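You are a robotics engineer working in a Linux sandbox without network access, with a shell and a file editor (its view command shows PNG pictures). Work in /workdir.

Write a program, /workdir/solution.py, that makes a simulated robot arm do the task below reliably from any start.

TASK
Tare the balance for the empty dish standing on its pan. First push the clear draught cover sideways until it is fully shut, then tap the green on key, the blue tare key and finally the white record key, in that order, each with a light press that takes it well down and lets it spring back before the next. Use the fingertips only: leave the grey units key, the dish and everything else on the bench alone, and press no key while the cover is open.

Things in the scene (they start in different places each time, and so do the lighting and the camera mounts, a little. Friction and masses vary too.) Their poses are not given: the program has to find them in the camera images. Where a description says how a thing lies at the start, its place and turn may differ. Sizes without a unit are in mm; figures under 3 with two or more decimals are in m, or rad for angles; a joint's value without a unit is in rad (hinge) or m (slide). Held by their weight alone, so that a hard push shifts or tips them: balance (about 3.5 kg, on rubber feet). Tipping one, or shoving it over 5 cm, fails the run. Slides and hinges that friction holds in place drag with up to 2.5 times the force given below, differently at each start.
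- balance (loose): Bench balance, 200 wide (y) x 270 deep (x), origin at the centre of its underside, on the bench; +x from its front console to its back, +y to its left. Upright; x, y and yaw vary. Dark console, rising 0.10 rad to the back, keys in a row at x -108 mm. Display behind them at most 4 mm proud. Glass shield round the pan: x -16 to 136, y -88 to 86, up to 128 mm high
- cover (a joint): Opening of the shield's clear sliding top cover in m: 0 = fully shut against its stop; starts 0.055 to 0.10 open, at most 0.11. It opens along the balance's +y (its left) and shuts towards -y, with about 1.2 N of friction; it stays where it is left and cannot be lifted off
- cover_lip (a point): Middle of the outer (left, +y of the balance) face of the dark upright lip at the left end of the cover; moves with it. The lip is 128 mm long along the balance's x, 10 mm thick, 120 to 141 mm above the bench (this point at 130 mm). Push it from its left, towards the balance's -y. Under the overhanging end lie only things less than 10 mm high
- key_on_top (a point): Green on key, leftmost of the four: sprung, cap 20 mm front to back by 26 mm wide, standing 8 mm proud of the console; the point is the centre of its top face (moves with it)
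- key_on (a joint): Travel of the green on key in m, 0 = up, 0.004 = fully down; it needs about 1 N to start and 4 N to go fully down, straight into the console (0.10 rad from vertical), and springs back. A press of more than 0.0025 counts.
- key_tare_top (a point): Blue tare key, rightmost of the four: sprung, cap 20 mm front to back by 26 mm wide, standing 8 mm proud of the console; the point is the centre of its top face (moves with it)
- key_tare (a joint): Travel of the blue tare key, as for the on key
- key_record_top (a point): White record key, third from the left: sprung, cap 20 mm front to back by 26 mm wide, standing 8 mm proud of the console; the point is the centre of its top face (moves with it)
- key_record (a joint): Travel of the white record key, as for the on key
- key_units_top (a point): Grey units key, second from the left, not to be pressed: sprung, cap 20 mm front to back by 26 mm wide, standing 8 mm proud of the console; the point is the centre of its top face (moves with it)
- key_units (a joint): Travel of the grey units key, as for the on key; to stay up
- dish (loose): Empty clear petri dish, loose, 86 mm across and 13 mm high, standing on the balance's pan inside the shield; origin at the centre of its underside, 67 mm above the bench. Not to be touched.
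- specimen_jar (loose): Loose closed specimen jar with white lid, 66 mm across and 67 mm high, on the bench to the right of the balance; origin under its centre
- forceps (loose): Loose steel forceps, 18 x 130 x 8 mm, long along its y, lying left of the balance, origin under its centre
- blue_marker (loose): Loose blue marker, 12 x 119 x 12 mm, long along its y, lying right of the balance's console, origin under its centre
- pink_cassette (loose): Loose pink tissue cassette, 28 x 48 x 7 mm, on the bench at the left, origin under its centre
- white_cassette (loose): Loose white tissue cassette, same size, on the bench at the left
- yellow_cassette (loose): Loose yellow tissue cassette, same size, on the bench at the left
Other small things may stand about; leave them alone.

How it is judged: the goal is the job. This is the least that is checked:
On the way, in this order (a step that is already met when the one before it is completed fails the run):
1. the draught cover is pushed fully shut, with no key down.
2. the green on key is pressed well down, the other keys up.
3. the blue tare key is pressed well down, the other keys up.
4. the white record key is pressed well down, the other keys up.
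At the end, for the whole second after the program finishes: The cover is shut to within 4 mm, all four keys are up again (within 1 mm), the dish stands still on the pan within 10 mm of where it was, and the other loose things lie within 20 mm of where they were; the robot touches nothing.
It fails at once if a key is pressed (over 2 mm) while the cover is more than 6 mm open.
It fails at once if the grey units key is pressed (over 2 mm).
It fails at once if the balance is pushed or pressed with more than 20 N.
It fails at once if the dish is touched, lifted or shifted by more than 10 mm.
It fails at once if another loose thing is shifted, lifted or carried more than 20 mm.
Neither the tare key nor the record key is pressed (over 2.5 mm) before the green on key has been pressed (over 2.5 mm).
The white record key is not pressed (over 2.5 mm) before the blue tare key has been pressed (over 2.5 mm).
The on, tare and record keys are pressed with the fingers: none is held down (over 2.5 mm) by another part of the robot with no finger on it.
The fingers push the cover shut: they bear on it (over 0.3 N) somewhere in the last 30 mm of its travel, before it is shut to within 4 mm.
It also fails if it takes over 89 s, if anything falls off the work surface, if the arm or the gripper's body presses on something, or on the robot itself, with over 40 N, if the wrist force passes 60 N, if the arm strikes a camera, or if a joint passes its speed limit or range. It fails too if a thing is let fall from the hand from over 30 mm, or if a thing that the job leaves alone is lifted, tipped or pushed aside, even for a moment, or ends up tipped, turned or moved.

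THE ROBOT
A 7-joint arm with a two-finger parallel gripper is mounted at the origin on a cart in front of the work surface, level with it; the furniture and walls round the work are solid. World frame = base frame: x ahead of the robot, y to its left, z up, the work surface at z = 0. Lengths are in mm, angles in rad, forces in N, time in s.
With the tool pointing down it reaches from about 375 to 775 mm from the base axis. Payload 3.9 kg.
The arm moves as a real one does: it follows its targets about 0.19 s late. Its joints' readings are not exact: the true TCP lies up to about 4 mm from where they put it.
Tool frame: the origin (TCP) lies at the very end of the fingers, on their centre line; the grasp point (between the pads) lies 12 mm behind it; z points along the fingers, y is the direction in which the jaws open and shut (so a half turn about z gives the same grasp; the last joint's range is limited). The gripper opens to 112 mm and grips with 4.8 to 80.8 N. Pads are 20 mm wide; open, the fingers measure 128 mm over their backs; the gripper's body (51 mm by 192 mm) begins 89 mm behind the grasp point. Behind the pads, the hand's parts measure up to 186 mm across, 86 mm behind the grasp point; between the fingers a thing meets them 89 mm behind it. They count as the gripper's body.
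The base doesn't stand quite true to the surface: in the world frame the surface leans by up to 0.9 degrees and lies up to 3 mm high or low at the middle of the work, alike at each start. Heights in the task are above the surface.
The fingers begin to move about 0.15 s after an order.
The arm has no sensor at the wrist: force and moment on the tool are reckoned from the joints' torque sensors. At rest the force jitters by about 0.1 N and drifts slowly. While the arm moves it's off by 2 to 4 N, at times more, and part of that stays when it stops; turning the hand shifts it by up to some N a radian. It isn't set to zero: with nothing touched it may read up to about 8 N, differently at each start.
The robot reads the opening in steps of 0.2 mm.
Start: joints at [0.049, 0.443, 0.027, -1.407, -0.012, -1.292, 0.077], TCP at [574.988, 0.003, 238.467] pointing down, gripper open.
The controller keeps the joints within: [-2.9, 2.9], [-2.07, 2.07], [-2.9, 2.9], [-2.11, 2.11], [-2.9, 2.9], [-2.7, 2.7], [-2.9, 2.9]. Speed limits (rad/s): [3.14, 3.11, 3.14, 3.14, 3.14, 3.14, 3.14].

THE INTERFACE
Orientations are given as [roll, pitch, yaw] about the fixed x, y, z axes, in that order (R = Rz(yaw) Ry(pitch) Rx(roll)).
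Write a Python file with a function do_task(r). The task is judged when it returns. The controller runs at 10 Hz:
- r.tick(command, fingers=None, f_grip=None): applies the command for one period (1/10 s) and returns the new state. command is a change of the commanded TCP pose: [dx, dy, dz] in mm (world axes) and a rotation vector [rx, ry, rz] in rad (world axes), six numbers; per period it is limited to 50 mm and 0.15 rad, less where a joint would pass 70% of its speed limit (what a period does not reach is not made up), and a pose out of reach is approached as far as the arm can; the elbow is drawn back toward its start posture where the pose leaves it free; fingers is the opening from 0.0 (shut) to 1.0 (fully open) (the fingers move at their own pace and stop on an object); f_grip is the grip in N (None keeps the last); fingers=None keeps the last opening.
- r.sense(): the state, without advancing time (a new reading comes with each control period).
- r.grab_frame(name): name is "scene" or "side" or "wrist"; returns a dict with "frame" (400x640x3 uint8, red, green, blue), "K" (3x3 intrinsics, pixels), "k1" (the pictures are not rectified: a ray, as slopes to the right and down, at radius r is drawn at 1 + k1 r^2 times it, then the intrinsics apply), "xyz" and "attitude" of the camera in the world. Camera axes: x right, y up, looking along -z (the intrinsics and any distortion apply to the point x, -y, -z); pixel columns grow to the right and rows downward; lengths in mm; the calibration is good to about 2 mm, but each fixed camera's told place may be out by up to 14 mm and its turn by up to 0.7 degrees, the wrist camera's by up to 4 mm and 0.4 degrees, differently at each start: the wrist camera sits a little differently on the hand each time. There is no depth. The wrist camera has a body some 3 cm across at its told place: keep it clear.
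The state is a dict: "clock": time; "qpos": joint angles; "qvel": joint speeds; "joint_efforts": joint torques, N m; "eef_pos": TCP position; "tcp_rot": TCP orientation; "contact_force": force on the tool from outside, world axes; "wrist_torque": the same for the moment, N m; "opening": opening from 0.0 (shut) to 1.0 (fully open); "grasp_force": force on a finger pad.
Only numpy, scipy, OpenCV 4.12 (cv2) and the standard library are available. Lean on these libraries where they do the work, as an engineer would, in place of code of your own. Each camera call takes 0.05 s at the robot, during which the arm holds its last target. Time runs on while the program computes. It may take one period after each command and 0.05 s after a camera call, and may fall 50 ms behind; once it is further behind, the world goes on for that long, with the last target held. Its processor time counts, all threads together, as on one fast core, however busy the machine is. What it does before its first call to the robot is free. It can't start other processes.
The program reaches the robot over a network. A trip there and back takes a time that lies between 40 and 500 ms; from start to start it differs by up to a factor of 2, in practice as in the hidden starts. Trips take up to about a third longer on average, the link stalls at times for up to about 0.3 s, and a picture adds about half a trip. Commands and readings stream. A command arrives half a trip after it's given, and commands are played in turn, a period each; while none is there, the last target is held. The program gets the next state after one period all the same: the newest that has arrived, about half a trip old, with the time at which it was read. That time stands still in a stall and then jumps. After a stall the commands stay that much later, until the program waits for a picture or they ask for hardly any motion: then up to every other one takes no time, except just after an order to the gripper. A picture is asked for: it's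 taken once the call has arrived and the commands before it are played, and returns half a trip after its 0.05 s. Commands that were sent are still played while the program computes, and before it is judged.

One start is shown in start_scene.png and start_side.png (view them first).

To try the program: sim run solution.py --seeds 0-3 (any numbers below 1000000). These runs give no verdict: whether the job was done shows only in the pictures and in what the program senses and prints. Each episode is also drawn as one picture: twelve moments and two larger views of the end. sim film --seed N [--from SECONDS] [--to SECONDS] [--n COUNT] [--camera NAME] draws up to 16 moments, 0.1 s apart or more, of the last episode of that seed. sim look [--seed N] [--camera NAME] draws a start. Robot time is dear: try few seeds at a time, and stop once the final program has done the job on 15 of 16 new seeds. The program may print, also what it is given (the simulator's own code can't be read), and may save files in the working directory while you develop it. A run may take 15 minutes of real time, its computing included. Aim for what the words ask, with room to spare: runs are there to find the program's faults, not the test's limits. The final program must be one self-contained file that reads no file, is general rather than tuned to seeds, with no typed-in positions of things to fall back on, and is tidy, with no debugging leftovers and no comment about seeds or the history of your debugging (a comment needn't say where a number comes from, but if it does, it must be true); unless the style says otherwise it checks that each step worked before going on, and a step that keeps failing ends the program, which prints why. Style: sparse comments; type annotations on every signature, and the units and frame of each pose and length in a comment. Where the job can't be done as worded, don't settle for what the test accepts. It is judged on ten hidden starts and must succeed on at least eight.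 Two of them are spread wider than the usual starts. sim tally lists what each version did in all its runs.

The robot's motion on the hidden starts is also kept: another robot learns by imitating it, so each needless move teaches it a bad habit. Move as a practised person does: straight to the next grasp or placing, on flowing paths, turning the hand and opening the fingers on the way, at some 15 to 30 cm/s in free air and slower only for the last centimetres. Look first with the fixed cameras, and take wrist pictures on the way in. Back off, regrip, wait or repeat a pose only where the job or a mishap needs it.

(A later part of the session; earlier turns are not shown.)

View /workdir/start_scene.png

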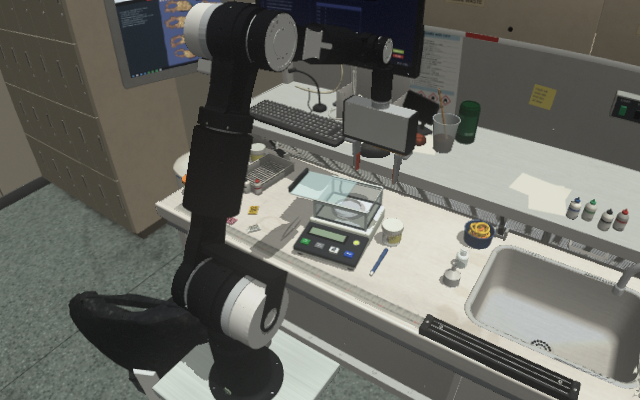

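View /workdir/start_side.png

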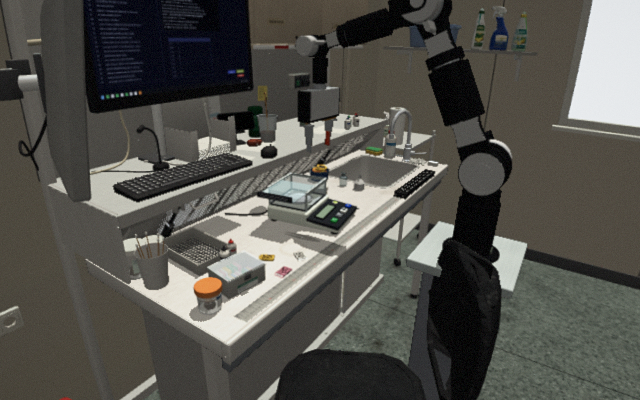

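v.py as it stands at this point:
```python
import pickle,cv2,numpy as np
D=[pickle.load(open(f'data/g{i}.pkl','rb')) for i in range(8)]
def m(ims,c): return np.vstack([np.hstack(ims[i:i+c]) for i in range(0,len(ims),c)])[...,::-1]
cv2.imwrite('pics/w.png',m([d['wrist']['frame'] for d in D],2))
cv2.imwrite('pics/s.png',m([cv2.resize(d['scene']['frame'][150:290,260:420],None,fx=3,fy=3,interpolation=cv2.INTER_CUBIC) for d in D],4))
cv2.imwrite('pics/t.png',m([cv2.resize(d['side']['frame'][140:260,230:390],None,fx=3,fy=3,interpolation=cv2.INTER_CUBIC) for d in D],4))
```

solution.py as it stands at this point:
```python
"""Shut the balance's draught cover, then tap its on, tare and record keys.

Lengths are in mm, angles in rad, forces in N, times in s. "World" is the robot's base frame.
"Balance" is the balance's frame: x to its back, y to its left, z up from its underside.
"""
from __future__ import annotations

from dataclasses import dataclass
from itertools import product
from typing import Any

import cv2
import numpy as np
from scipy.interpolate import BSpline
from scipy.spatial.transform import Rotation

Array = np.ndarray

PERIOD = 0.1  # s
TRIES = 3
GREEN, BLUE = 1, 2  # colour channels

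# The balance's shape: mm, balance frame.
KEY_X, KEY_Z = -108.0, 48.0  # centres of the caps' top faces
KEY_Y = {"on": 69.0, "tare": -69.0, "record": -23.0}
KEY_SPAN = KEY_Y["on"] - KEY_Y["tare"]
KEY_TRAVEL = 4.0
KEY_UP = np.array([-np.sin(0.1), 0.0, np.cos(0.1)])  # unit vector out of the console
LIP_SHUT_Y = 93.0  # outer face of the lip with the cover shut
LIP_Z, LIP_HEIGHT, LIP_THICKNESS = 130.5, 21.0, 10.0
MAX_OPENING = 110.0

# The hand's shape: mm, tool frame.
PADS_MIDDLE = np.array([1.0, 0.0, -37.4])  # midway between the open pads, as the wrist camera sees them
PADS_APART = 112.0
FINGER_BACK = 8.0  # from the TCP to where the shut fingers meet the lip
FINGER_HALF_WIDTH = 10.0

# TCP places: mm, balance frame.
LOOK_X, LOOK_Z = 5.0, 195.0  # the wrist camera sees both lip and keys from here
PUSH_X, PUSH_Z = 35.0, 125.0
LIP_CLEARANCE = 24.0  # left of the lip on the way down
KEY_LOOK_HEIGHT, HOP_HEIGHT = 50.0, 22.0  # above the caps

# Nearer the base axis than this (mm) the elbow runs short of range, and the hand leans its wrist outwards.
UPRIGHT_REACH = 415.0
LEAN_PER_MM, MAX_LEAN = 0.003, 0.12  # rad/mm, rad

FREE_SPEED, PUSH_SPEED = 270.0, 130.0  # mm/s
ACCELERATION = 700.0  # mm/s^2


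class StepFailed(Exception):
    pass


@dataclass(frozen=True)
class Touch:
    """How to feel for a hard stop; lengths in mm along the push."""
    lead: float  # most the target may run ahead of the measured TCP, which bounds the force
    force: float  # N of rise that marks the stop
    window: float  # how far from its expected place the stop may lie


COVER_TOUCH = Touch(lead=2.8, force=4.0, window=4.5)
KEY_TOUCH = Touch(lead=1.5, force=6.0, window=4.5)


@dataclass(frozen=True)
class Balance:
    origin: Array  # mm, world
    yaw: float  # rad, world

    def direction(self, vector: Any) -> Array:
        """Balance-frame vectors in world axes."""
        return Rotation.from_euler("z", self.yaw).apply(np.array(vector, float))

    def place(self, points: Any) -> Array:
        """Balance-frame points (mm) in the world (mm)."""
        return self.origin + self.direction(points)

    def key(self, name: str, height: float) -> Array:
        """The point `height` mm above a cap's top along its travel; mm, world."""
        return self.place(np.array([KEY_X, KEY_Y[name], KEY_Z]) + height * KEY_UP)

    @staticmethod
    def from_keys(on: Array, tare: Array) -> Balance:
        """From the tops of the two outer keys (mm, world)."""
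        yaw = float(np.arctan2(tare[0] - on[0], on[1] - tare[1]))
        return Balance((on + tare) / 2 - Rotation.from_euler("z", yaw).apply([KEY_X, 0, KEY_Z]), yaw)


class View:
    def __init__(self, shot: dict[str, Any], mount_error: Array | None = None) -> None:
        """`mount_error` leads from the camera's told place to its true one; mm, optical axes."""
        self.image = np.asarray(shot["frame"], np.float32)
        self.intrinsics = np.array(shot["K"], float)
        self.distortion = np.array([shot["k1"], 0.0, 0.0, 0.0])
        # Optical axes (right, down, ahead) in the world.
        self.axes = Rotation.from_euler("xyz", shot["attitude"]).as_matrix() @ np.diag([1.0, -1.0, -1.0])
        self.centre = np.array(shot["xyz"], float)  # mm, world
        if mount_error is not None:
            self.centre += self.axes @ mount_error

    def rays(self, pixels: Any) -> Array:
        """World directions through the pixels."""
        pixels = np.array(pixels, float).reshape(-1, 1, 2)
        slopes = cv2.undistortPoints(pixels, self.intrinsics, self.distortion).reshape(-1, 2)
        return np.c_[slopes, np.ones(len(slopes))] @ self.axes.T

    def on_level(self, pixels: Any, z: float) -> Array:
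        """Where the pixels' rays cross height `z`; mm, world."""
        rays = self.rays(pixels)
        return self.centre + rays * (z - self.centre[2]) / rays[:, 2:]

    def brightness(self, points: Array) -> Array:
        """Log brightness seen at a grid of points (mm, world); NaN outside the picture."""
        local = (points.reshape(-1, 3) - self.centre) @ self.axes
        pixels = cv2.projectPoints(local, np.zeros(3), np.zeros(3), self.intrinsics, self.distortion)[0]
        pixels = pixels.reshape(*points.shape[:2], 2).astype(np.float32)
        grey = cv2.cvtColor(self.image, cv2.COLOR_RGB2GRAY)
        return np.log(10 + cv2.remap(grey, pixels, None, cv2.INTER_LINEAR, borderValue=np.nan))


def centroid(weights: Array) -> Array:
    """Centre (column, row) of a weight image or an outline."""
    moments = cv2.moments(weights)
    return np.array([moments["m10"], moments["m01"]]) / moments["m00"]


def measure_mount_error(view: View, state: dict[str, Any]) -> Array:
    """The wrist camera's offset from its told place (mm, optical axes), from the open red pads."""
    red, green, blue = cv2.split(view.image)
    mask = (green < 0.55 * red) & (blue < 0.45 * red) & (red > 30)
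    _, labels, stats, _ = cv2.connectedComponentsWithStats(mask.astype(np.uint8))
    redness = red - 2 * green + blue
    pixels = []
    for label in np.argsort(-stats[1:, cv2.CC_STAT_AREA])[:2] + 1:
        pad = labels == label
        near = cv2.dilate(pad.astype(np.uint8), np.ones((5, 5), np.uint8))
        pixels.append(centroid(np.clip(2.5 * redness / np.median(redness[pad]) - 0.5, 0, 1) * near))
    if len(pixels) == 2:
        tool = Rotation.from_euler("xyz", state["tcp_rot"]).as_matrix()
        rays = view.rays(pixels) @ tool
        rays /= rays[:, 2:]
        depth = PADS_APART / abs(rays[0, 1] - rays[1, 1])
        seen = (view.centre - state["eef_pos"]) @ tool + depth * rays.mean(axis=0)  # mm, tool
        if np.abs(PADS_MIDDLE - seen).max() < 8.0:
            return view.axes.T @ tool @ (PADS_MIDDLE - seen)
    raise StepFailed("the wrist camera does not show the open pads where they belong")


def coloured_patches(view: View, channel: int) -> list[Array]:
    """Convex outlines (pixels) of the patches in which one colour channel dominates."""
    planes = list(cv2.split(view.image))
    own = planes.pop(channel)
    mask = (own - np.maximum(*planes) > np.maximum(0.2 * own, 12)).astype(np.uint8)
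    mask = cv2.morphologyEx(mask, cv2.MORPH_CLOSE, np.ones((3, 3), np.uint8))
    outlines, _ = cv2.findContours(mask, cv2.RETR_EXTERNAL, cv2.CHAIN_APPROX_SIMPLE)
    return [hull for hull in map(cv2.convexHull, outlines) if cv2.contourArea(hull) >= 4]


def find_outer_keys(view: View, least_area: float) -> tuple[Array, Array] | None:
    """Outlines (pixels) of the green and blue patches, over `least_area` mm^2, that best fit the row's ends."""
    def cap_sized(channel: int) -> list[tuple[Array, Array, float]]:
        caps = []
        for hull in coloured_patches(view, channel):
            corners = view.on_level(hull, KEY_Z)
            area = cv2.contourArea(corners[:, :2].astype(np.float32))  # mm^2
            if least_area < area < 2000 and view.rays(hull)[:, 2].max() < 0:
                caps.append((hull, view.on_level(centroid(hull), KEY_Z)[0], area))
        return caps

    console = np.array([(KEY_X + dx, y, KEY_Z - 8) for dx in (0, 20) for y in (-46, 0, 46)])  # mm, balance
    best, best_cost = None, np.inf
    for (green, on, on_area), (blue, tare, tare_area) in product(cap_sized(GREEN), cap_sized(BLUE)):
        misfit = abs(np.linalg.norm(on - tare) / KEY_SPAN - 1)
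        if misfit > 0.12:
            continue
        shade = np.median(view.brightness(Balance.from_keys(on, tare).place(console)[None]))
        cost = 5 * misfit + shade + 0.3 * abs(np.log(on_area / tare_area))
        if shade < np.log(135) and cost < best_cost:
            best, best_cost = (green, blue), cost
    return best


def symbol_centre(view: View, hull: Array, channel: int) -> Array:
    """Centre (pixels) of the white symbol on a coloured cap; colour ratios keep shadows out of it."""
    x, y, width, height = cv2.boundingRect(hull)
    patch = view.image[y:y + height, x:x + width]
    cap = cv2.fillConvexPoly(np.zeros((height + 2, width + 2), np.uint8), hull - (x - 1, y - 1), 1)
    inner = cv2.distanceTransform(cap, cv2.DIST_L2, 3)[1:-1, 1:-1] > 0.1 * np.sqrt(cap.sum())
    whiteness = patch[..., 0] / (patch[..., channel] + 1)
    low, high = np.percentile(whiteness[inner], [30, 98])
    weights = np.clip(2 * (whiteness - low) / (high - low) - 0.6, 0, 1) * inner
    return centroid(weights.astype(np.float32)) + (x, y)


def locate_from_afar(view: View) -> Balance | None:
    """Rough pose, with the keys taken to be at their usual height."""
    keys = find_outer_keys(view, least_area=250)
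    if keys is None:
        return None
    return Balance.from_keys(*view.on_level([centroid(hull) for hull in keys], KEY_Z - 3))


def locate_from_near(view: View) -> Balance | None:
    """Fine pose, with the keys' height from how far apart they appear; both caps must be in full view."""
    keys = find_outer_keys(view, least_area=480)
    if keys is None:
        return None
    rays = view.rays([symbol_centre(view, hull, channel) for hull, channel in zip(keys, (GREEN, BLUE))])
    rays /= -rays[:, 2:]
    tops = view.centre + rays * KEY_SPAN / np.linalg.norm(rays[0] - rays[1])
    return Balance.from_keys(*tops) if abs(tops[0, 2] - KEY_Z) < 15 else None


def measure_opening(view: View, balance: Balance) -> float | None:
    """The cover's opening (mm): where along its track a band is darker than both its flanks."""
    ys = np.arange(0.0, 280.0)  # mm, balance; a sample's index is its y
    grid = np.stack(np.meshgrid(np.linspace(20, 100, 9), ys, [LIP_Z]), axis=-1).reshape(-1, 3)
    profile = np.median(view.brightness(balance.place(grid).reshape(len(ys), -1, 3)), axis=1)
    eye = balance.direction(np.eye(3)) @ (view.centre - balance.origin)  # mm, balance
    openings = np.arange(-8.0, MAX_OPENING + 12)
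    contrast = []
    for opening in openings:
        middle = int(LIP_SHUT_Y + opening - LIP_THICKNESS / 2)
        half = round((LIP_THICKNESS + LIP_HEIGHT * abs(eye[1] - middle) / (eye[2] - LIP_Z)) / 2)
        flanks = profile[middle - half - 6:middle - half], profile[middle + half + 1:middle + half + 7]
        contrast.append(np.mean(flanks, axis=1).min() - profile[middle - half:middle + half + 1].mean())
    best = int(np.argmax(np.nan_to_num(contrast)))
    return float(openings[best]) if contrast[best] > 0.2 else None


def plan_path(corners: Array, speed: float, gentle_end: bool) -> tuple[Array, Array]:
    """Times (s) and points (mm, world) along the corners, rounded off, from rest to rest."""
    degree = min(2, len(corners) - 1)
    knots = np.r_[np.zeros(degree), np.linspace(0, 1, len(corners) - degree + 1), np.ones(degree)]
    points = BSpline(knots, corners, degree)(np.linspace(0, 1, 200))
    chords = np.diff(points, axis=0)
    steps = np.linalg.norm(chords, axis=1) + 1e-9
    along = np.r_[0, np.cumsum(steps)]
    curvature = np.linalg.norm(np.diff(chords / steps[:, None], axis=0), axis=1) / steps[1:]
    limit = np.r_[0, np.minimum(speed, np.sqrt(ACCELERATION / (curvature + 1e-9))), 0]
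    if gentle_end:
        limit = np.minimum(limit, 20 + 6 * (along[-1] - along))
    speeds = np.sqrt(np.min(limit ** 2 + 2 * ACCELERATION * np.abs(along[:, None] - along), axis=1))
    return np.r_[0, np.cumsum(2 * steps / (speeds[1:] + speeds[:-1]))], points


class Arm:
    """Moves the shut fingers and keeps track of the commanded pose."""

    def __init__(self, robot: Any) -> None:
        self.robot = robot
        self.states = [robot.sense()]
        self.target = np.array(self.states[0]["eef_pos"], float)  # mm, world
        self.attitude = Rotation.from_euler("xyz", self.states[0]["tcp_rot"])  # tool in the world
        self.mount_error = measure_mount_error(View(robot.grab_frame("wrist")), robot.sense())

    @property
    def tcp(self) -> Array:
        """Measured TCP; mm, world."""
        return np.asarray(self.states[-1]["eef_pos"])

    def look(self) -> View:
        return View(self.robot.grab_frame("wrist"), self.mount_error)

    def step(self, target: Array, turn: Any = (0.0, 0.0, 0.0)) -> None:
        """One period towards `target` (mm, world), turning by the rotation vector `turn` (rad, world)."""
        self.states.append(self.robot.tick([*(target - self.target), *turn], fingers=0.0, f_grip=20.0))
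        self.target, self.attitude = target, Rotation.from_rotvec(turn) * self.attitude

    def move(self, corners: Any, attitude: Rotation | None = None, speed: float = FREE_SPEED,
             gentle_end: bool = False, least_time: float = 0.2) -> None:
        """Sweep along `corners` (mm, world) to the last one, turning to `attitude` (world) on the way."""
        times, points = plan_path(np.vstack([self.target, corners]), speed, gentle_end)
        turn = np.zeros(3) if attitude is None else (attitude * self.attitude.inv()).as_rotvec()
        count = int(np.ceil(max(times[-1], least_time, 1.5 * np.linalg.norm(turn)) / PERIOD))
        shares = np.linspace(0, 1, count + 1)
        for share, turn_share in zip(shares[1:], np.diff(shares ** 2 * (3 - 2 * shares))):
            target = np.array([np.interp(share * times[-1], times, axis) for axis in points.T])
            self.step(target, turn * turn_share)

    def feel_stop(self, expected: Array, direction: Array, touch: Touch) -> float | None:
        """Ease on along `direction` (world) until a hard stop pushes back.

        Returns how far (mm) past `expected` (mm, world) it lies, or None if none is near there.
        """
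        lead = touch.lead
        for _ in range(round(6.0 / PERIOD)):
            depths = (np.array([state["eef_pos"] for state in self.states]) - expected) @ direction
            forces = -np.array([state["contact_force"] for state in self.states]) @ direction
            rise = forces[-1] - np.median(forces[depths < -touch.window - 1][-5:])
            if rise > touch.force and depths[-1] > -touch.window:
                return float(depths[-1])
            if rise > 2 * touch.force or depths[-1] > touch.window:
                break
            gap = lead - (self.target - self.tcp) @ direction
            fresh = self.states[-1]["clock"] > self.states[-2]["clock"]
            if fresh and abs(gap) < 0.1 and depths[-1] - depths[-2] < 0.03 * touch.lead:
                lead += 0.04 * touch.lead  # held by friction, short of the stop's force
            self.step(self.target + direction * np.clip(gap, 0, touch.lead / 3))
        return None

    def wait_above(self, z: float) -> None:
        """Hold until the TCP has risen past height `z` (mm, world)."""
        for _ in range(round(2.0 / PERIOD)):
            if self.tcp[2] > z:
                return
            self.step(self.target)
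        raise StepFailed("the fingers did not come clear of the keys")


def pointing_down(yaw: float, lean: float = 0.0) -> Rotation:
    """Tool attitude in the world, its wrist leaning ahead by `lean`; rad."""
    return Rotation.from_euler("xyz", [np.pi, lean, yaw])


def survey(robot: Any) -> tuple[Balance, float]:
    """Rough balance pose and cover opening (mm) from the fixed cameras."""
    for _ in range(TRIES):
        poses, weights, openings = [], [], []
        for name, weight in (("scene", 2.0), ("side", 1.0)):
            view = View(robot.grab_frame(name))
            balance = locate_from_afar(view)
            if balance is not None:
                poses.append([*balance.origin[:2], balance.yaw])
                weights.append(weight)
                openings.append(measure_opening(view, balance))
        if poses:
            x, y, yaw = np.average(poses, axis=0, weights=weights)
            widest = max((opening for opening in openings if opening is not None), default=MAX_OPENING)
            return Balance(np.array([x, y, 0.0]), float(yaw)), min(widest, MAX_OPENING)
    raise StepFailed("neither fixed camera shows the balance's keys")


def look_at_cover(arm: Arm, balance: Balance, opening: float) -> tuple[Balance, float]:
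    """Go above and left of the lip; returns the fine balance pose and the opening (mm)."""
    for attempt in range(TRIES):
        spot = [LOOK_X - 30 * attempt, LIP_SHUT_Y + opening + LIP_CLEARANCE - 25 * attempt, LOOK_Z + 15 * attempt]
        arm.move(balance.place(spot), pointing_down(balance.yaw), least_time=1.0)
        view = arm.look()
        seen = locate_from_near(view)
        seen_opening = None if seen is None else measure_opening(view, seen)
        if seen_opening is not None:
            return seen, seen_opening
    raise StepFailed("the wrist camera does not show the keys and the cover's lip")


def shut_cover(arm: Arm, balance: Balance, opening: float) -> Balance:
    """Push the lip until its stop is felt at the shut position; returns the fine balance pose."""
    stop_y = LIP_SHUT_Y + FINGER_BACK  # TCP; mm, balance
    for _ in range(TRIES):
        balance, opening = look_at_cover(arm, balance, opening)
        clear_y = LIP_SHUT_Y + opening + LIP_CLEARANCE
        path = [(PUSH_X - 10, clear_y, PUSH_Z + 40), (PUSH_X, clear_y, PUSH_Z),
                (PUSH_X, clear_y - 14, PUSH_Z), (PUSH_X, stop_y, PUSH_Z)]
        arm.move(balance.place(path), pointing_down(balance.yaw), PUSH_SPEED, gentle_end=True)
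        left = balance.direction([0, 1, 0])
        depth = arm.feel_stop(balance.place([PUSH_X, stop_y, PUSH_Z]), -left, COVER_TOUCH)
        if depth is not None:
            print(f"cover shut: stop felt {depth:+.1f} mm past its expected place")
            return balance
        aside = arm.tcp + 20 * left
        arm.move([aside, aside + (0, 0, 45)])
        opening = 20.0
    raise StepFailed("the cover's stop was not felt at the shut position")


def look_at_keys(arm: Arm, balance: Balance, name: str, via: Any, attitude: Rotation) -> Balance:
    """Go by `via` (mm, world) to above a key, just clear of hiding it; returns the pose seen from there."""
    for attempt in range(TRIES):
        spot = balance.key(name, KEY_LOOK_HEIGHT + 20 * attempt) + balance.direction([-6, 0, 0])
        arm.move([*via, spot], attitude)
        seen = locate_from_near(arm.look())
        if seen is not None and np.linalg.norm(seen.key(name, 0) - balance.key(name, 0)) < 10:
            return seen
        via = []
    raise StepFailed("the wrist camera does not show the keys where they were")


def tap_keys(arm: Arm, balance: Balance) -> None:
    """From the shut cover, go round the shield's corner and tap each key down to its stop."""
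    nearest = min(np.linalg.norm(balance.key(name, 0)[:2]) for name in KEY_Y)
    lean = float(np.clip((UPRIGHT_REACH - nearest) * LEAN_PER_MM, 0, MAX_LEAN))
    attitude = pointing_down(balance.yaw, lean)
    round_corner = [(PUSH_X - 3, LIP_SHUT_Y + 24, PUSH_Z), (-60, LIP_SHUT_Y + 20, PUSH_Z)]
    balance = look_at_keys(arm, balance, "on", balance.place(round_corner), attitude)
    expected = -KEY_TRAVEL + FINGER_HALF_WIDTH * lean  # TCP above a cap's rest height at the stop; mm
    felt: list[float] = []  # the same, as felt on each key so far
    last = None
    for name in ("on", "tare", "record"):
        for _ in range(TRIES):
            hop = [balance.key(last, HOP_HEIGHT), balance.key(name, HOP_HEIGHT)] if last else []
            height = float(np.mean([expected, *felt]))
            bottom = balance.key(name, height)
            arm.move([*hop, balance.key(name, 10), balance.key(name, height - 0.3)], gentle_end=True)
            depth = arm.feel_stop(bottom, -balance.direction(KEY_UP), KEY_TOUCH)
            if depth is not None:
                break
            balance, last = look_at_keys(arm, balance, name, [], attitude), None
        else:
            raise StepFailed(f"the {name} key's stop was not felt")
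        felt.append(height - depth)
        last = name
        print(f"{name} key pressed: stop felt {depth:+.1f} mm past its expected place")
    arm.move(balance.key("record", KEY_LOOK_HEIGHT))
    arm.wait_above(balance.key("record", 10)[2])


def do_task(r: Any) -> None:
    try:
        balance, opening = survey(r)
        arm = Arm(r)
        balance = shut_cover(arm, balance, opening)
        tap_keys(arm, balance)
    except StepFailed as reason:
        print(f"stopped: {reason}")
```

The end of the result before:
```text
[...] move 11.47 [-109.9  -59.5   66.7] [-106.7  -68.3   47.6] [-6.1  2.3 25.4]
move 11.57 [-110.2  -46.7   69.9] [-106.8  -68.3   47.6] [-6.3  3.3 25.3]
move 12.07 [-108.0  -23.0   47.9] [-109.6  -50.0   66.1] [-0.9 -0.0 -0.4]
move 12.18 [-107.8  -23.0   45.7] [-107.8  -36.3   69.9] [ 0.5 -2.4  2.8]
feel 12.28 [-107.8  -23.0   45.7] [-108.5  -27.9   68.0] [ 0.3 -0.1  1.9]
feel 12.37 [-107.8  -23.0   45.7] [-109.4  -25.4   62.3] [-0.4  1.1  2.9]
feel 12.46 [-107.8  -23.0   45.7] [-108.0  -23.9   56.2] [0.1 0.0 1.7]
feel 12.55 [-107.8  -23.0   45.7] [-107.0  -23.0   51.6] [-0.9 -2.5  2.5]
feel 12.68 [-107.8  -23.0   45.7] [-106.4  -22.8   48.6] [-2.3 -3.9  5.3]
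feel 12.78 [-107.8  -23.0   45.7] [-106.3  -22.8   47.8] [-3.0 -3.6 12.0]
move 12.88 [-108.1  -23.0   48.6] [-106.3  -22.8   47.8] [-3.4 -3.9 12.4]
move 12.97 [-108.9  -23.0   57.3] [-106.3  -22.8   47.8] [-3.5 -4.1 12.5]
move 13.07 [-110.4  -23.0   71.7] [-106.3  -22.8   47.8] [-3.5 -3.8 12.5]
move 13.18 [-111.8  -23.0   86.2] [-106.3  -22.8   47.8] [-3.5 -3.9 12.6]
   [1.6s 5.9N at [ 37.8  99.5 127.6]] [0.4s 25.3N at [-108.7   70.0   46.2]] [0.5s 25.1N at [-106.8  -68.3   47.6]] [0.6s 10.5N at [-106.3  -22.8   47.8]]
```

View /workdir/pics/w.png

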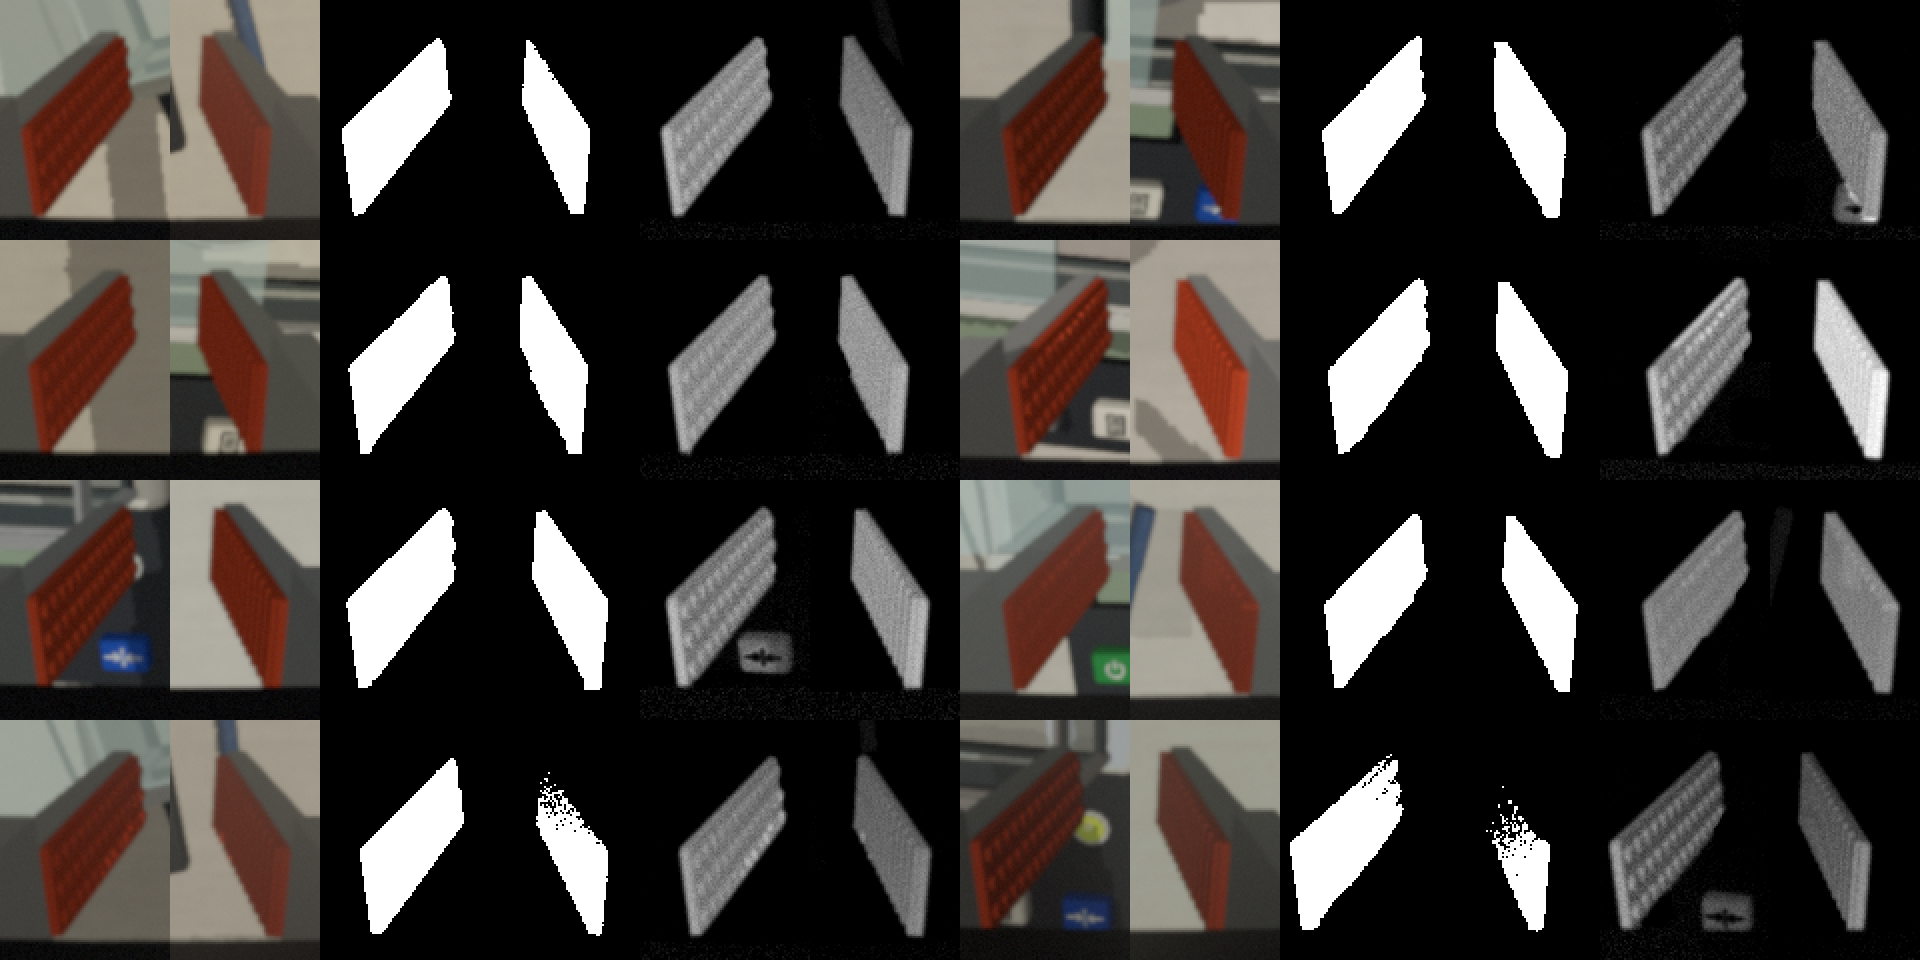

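```bash
cd /workdir; python3 - <<'E'
s=open('solution.py').read()
a=s.index('    red, green, blue = cv2.split(view.image)');b=s.index('    if len(pixels) == 2:')
s=s[:a]+'''    red, green, blue = cv2.split(cv2.GaussianBlur(view.image, (0, 0), 0.7))
    # Colour differences, unlike ratios, survive sheen; orange, pink and blue things score low.
    redness = red - green - np.maximum(green - blue, 4 * (blue - green))
    level = cv2.dilate(redness, np.ones((7, 7), np.uint8))
    mask = (redness > 0.4 * level) & (level > 14)
    _, _, stats, centres = cv2.connectedComponentsWithStats(mask.astype(np.uint8))
    pixels = centres[np.argsort(-stats[1:, cv2.CC_STAT_AREA])[:2] + 1]
'''+s[b:]
open('solution.py','w').write(s)
E
cat > q.py <<'E'
import pickle,glob,numpy as np,cv2,os
from solution import *
np.set_printoptions(precision=2,suppress=True,linewidth=160,floatmode='fixed')
out=[];ims=[]
for fn in sorted(glob.glob('data/r_*'),key=os.path.getmtime):
    s0,log,pics,end=pickle.load(open(fn,'rb'))
    W=[p for p in pics if p[0]=='wrist'];v=View(W[0][1]);me=measure_mount_error(v,s0)
    b1,b=[locate_from_near(View(p[1],me)) for p in W[1:3]]
    en=[i+1 for i in range(len(log)-1) if log[i][0]=='feel_stop' and log[i+1][0]!='feel_stop']
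    r=[]
    for k,i in enumerate(en):
        B=b if k else b1;R=B.direction(np.eye(3));P=np.array([R@(l[2]['eef_pos']-B.origin) for l in log[i-1:i+2]]);F=np.array([l[2]['contact_force'][2] for l in log[i-1:i+2]])
        base=np.median([l[2]['contact_force'][2] for l in log[i-22:i-10]])
        r.append(P[1,1]-101 if k==0 else P[1,2]+(F[1]-base-6)/25-44)
    print(fn[7:15],me,np.array(r),b.origin,b1.origin-b.origin);out.append(r)
    red, green, blue = cv2.split(cv2.GaussianBlur(v.image, (0, 0), 0.7))
    redness = red - green - np.maximum(green - blue, 4 * (blue - green))
    level = cv2.dilate(redness, np.ones((7, 7), np.uint8))
    mask = (redness > 0.4 * level) & (level > 14)
    ims.append(mask[200:360,:480].astype(np.uint8)*255)
print(np.mean(out,0),np.std(out,0))
for i in range(8):
    d=pickle.load(open(f'data/g{i}.pkl','rb'));print(measure_mount_error(View(d['wrist']),d['s']))
while len(ims)%4: ims.append(ims[0]*0)
cv2.imwrite('pics/w.png',np.vstack([np.hstack(ims[i:i+4]) for i in range(0,len(ims),4)]))
E
python3 q.py; python3 -c "
import pickle
d=pickle.load(open('/workdir/data/g0.pkl','rb'));print(d['wrist']['frame'][280:300,30:48].mean((0,1)))
import cv2
for n,(y,x) in {'look_11':(0,0)}.items(): pass
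s0,log,pics,end=pickle.load(open('/workdir/data/r_98a61d23.pkl','rb'));print(pics[3][1]['frame'][210:228,175:190].mean((0,1)))"
```

View /workdir/pics/w.png

```text
98a61d23 [ 3.03 -1.46  0.82] [ 0.06 -0.55  0.27  0.10] [546.53  37.21   0.41] [ 1.23 -1.30 -0.22]
74135603 [-0.17 -2.23 -0.97] [ 0.53 -2.16 -0.70 -1.20] [528.21 -69.19   2.43] [ 1.41 -0.43  1.01]
91b11996 [ 2.89 -1.59 -1.94] [-0.18 -0.20  0.95  0.55] [526.83 -98.30   0.88] [ 1.31 -0.40  0.31]
23a60769 [0.69 0.68 3.27] [ 0.55 -0.04  0.63  0.55] [543.33 206.36  -1.59] [ 0.33 -0.86 -0.02]
637b858c [-1.73 -0.22  1.95] [ 1.47 -1.25 -0.16 -0.61] [531.89  59.25   0.77] [ 1.45 -1.09  0.87]
1d4ef980 [-0.99 -2.44 -1.82] [ 0.70 -1.05  0.10 -0.33] [538.61 140.80  -0.30] [1.99 0.27 2.35]
46caae42 [-0.40 -1.55  0.71] [-0.06 -0.10  0.76  0.50] [550.44  33.78  -0.16] [ 1.30 -0.08  0.22]
6291a189 [ 3.94 -0.05  3.26] [-1.39 -0.29  0.81  0.18] [535.32 197.10  -1.70] [2.02 1.30 1.83]
[ 0.21 -0.71  0.33 -0.03] [0.78 0.69 0.53 0.59]
[ 3.03 -1.46  0.82]
[-0.64 -2.25  0.82]
[ 0.31 -0.08  2.29]
[-0.17 -2.23 -0.97]
[-0.64  3.66 -0.42]
[ 0.56  2.02 -2.48]
[-0.57 -0.63  3.40]
[ 1.31 -0.27  1.51]
[145.28055556  95.52777778  94.25      ]
[99.88148148 64.14814815 63.21111111]
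```

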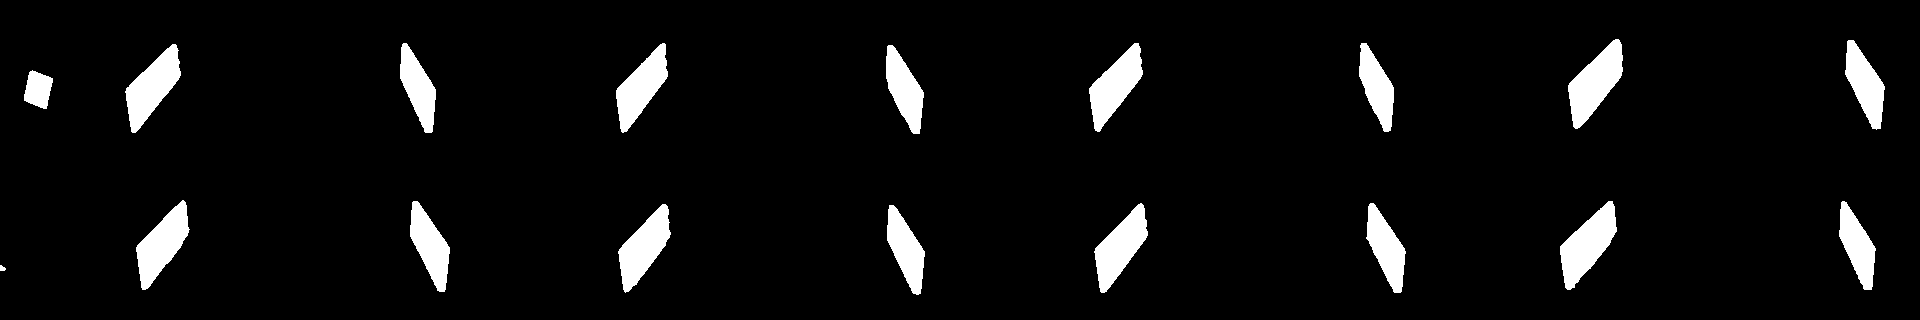

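```bash
cd /workdir; python3 - <<'E'
s=open('solution.py').read()
def rep(a,b):
    global s
    assert s.count(a)==1,a
    s=s.replace(a,b)
a=s.index('def measure_mount_error');b=s.index('def coloured_patches')
s=s[:a]+'''def measure_mount_error(view: View, state: dict[str, Any]) -> Array | None:
    """The wrist camera's offset from its told place (mm, optical axes), if both open pads show cleanly."""
    red, green, blue = cv2.split(cv2.GaussianBlur(view.image, (0, 0), 0.7))
    # Colour differences, unlike ratios, survive sheen; yellow and blue things score low.
    redness = red - green - np.maximum(green - blue, 4 * (blue - green))
    level = cv2.dilate(redness, np.ones((7, 7), np.uint8))
    mask = ((redness > 0.4 * level) & (level > 14)).astype(np.uint8)
    outlines, _ = cv2.findContours(mask, cv2.RETR_EXTERNAL, cv2.CHAIN_APPROX_SIMPLE)
    pads = sorted(outlines, key=cv2.contourArea)[-2:]
    if len(pads) < 2 or any(cv2.contourArea(pad) <= 0.93 * cv2.contourArea(cv2.convexHull(pad)) for pad in pads):
        return None
    tool = Rotation.from_euler("xyz", state["tcp_rot"]).as_matrix()
    rays = view.rays([centroid(pad) for pad in pads]) @ tool
    rays /= rays[:, 2:]
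    depth = PADS_APART / abs(rays[0, 1] - rays[1, 1])
    error = PADS_MIDDLE - (view.centre - state["eef_pos"]) @ tool - depth * rays.mean(axis=0)  # mm, tool
    return view.axes.T @ tool @ error if np.abs(error).max() < MOUNT_TOLERANCE + 1.5 else None


'''+s[b:]
rep('FINGER_HALF_WIDTH = 10.0\n','FINGER_HALF_WIDTH = 10.0\nMOUNT_TOLERANCE = 4.0  # how far the wrist camera may be from its told place\n')
rep('''robot.sense())

    @property''','''robot.sense())
        # With the camera's mount unmeasured, feeling for a stop begins this much (mm) earlier.
        self.doubt = MOUNT_TOLERANCE if self.mount_error is None else 0.0

    @property''')
rep('        lead = touch.lead\n','        lead, window = touch.lead, touch.window + self.doubt\n')
s=s.replace('-touch.window','-window').replace('> touch.window','> window')
rep('round(6.0 / PERIOD)','round(8.0 / PERIOD)')
rep('(PUSH_X, stop_y, PUSH_Z)]','(PUSH_X, stop_y + arm.doubt, PUSH_Z)]')
rep('arm.move([*via, spot], attitude)','arm.move([*via, spot], attitude, gentle_end=True)')
rep('''            height = float(np.mean([expected, *felt]))
            bottom = balance.key(name, height)
            arm.move([*hop, balance.key(name, 10), balance.key(name, height - 0.3)], gentle_end=True)
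            depth = arm.feel_stop(bottom, -balance.direction(KEY_UP), KEY_TOUCH)
''','''            # The record key lies between the two already felt; until then, assume the higher stop.
            height = float(np.mean(felt)) if name == "record" else max([expected, *felt])
            arm.move([*hop, balance.key(name, 10), balance.key(name, height + arm.doubt - 0.3)], gentle_end=True)
            depth = arm.feel_stop(balance.key(name, height), -balance.direction(KEY_UP), KEY_TOUCH)
''')
open('solution.py','w').write(s)
E
python3 q.py | head -9
cat > sol.py <<'E'
exec(open('q.py').read().split('out=[]')[0])
import solution
o=cv2.contourArea
for f in [[p for p in pickle.load(open(fn,'rb'))[2] if p[0]=='wrist'][0][1] for fn in glob.glob('data/r_*')]+[pickle.load(open(f'data/g{i}.pkl','rb'))['wrist'] for i in range(8)]:
    red, green, blue = cv2.split(cv2.GaussianBlur(View(f).image, (0, 0), 0.7))
    redness = red - green - np.maximum(green - blue, 4 * (blue - green))
    level = cv2.dilate(redness, np.ones((7, 7), np.uint8))
    mask = ((redness > 0.4 * level) & (level > 14)).astype(np.uint8)
    outlines, _ = cv2.findContours(mask, cv2.RETR_EXTERNAL, cv2.CHAIN_APPROX_SIMPLE)
    print([(round(o(p)/o(cv2.convexHull(p)),3),int(redness[int(centroid(p)[1]),int(centroid(p)[0])])) for p in sorted(outlines,key=o)[-2:]],end=' ')
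E
python3 sol.py
cat solution.py wrap.txt > dev.py; sim run dev.py --seeds 15 | tee run.txt
sed 's/^UPRIGHT_REACH = 415.0/UPRIGHT_REACH = 470.0/' dev.py > dev2.py; sim run dev2.py --seeds 18 | tee -a run.txt
sed 's/<= 0.93 \*/<= 1.93 */' dev.py > dev3.py; sim run dev3.py --seeds 16 | tee -a run.txt
python3 show.py no $(grep LOG run.txt | awk '{print $2}')
```

View /workdir/pics/w.png

```text
98a61d23 [ 3.02 -1.45  0.82] [ 0.05 -0.55  0.27  0.10] [546.51  37.21   0.41] [ 1.23 -1.30 -0.22]
74135603 [-0.17 -2.22 -0.95] [ 0.54 -2.14 -0.69 -1.19] [528.20 -69.19   2.42] [ 1.41 -0.43  1.01]
91b11996 [ 2.89 -1.58 -1.94] [-0.18 -0.20  0.95  0.55] [526.82 -98.29   0.88] [ 1.31 -0.40  0.31]
23a60769 [0.69 0.70 3.28] [ 0.55 -0.04  0.64  0.56] [543.31 206.36  -1.60] [ 0.33 -0.86 -0.02]
637b858c [-1.73 -0.20  1.96] [ 1.47 -1.25 -0.16 -0.61] [531.87  59.25   0.77] [ 1.45 -1.09  0.87]
1d4ef980 [-0.99 -2.43 -1.81] [ 0.69 -1.04  0.10 -0.33] [538.59 140.81  -0.31] [1.99 0.27 2.35]
46caae42 [-0.41 -1.53  0.72] [-0.07 -0.10  0.77  0.51] [550.43  33.78  -0.17] [ 1.30 -0.08  0.22]
6291a189 [ 3.93 -0.04  3.28] [-1.40 -0.28  0.83  0.19] [535.31 197.10  -1.71] [2.02 1.30 1.83]
[ 0.21 -0.70  0.34 -0.03] [0.78 0.69 0.53 0.59]
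[(0.961, 41), (0.96, 34)] [(0.951, 28), (0.962, 29)] [(0.959, 48), (0.975, 41)] [(0.95, 49), (0.961, 44)] [(0.959, 42), (0.963, 45)] [(0.959, 39), (0.958, 41)] [(0.952, 33), (0.966, 40)] [(0.961, 69), (0.96, 43)] [(0.959, 42), (0.963, 45)] [(0.962, 43), (0.961, 43)] [(0.956, 44), (0.958, 44)] [(0.961, 41), (0.96, 34)] [(0.957, 47), (0.957, 38)] [(0.95, 46), (0.969, 33)] [(0.946, 45), (0.974, 34)] [(0.961, 37), (0.963, 34)] seed 15: ran (17.52 s)
  peaks (forces smoothed over 0.04 s; joint_speed as a share of its limit): {'wrist_N': 14.31, 'joint_speed': 0.23}
  printed:
    cover shut: stop felt +1.6 mm past its expected place
    on key pressed: stop felt +0.0 mm past its expected place
    tare key pressed: stop felt -1.1 mm past its expected place
    record key pressed: stop felt -0.1 mm past its expected place
    LOG 6291a189 t 15.0833
seed 15 drawn, picture: /workdir/pics/film_18_15.png
1 run
seed 18: ran (17.68 s)
  peaks (forces smoothed over 0.04 s; joint_speed as a share of its limit): {'wrist_N': 11.95, 'joint_speed': 0.21}
  printed:
    cover shut: stop felt +0.1 mm past its expected place
    on key pressed: stop felt +1.0 mm past its expected place
    tare key pressed: stop felt -0.0 mm past its expected place
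    record key pressed: stop felt -0.0 mm past its expected place
    LOG c3bcc065 t 15.425
seed 18 drawn, picture: /workdir/pics/film_19_18.png
1 run
seed 16: ran (24.9 s)
  peaks (forces smoothed over 0.04 s; joint_speed as a share of its limit): {'wrist_N': 11.3, 'joint_speed': 0.22}
  printed:
    cover shut: stop felt +0.4 mm past its expected place
    on key pressed: stop felt +3.3 mm past its expected place
    tare key pressed: stop felt +2.3 mm past its expected place
    record key pressed: stop felt -0.3 mm past its expected place
    LOG f882fe75 t 22.6833
seed 16 drawn, picture: /workdir/pics/film_20_16.png
1 run
6291a189 mount [ 3.9 -0.0  3.3] [(array([537.3, 198.4,   0.1]), -0.093), (array([536.1, 197.2,  -1.9]), -0.092)] open 82.0 q4min -2.000
   [1.4s 5.2N at [ 36.7 100.6 127.8]] [1.0s 11.4N at [-106.5   68.1   43.8]] [0.6s 9.6N at [-106.8  -68.9   45.0]] [1.3s 10.3N at [-107.0  -21.8   44.6]]
c3bcc065 mount [-0.3 -2.6  2.3] [(array([513.7, 203.7,   0.7]), -0.083), (array([512.3, 203.2,  -0.8]), -0.082)] open 100.0 q4min -1.950
   [1.1s 5.2N at [ 37.1 101.5 127.6]] [1.4s 10.3N at [-106.4   67.6   44.1]] [1.1s 10.4N at [-106.9  -68.9   45.2]] [1.3s 10.3N at [-106.4  -22.0   44.8]]
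f882fe75 mount [ 0.9 -2.3  2.1] [(array([547.4,  57.2,   1.4]), 0.028), (array([546.4,  57.8,  -0.1]), 0.028)] open 84.0 q4min -2.008
   [1.8s 5.3N at [ 34.7 100.8 129.7]] [4.2s 10.2N at [-108.7   69.7   43.1]] [4.2s 10.3N at [-108.7  -68.2   44.1]] [2.9s 9.8N at [-108.6  -22.2   43.9]]
```

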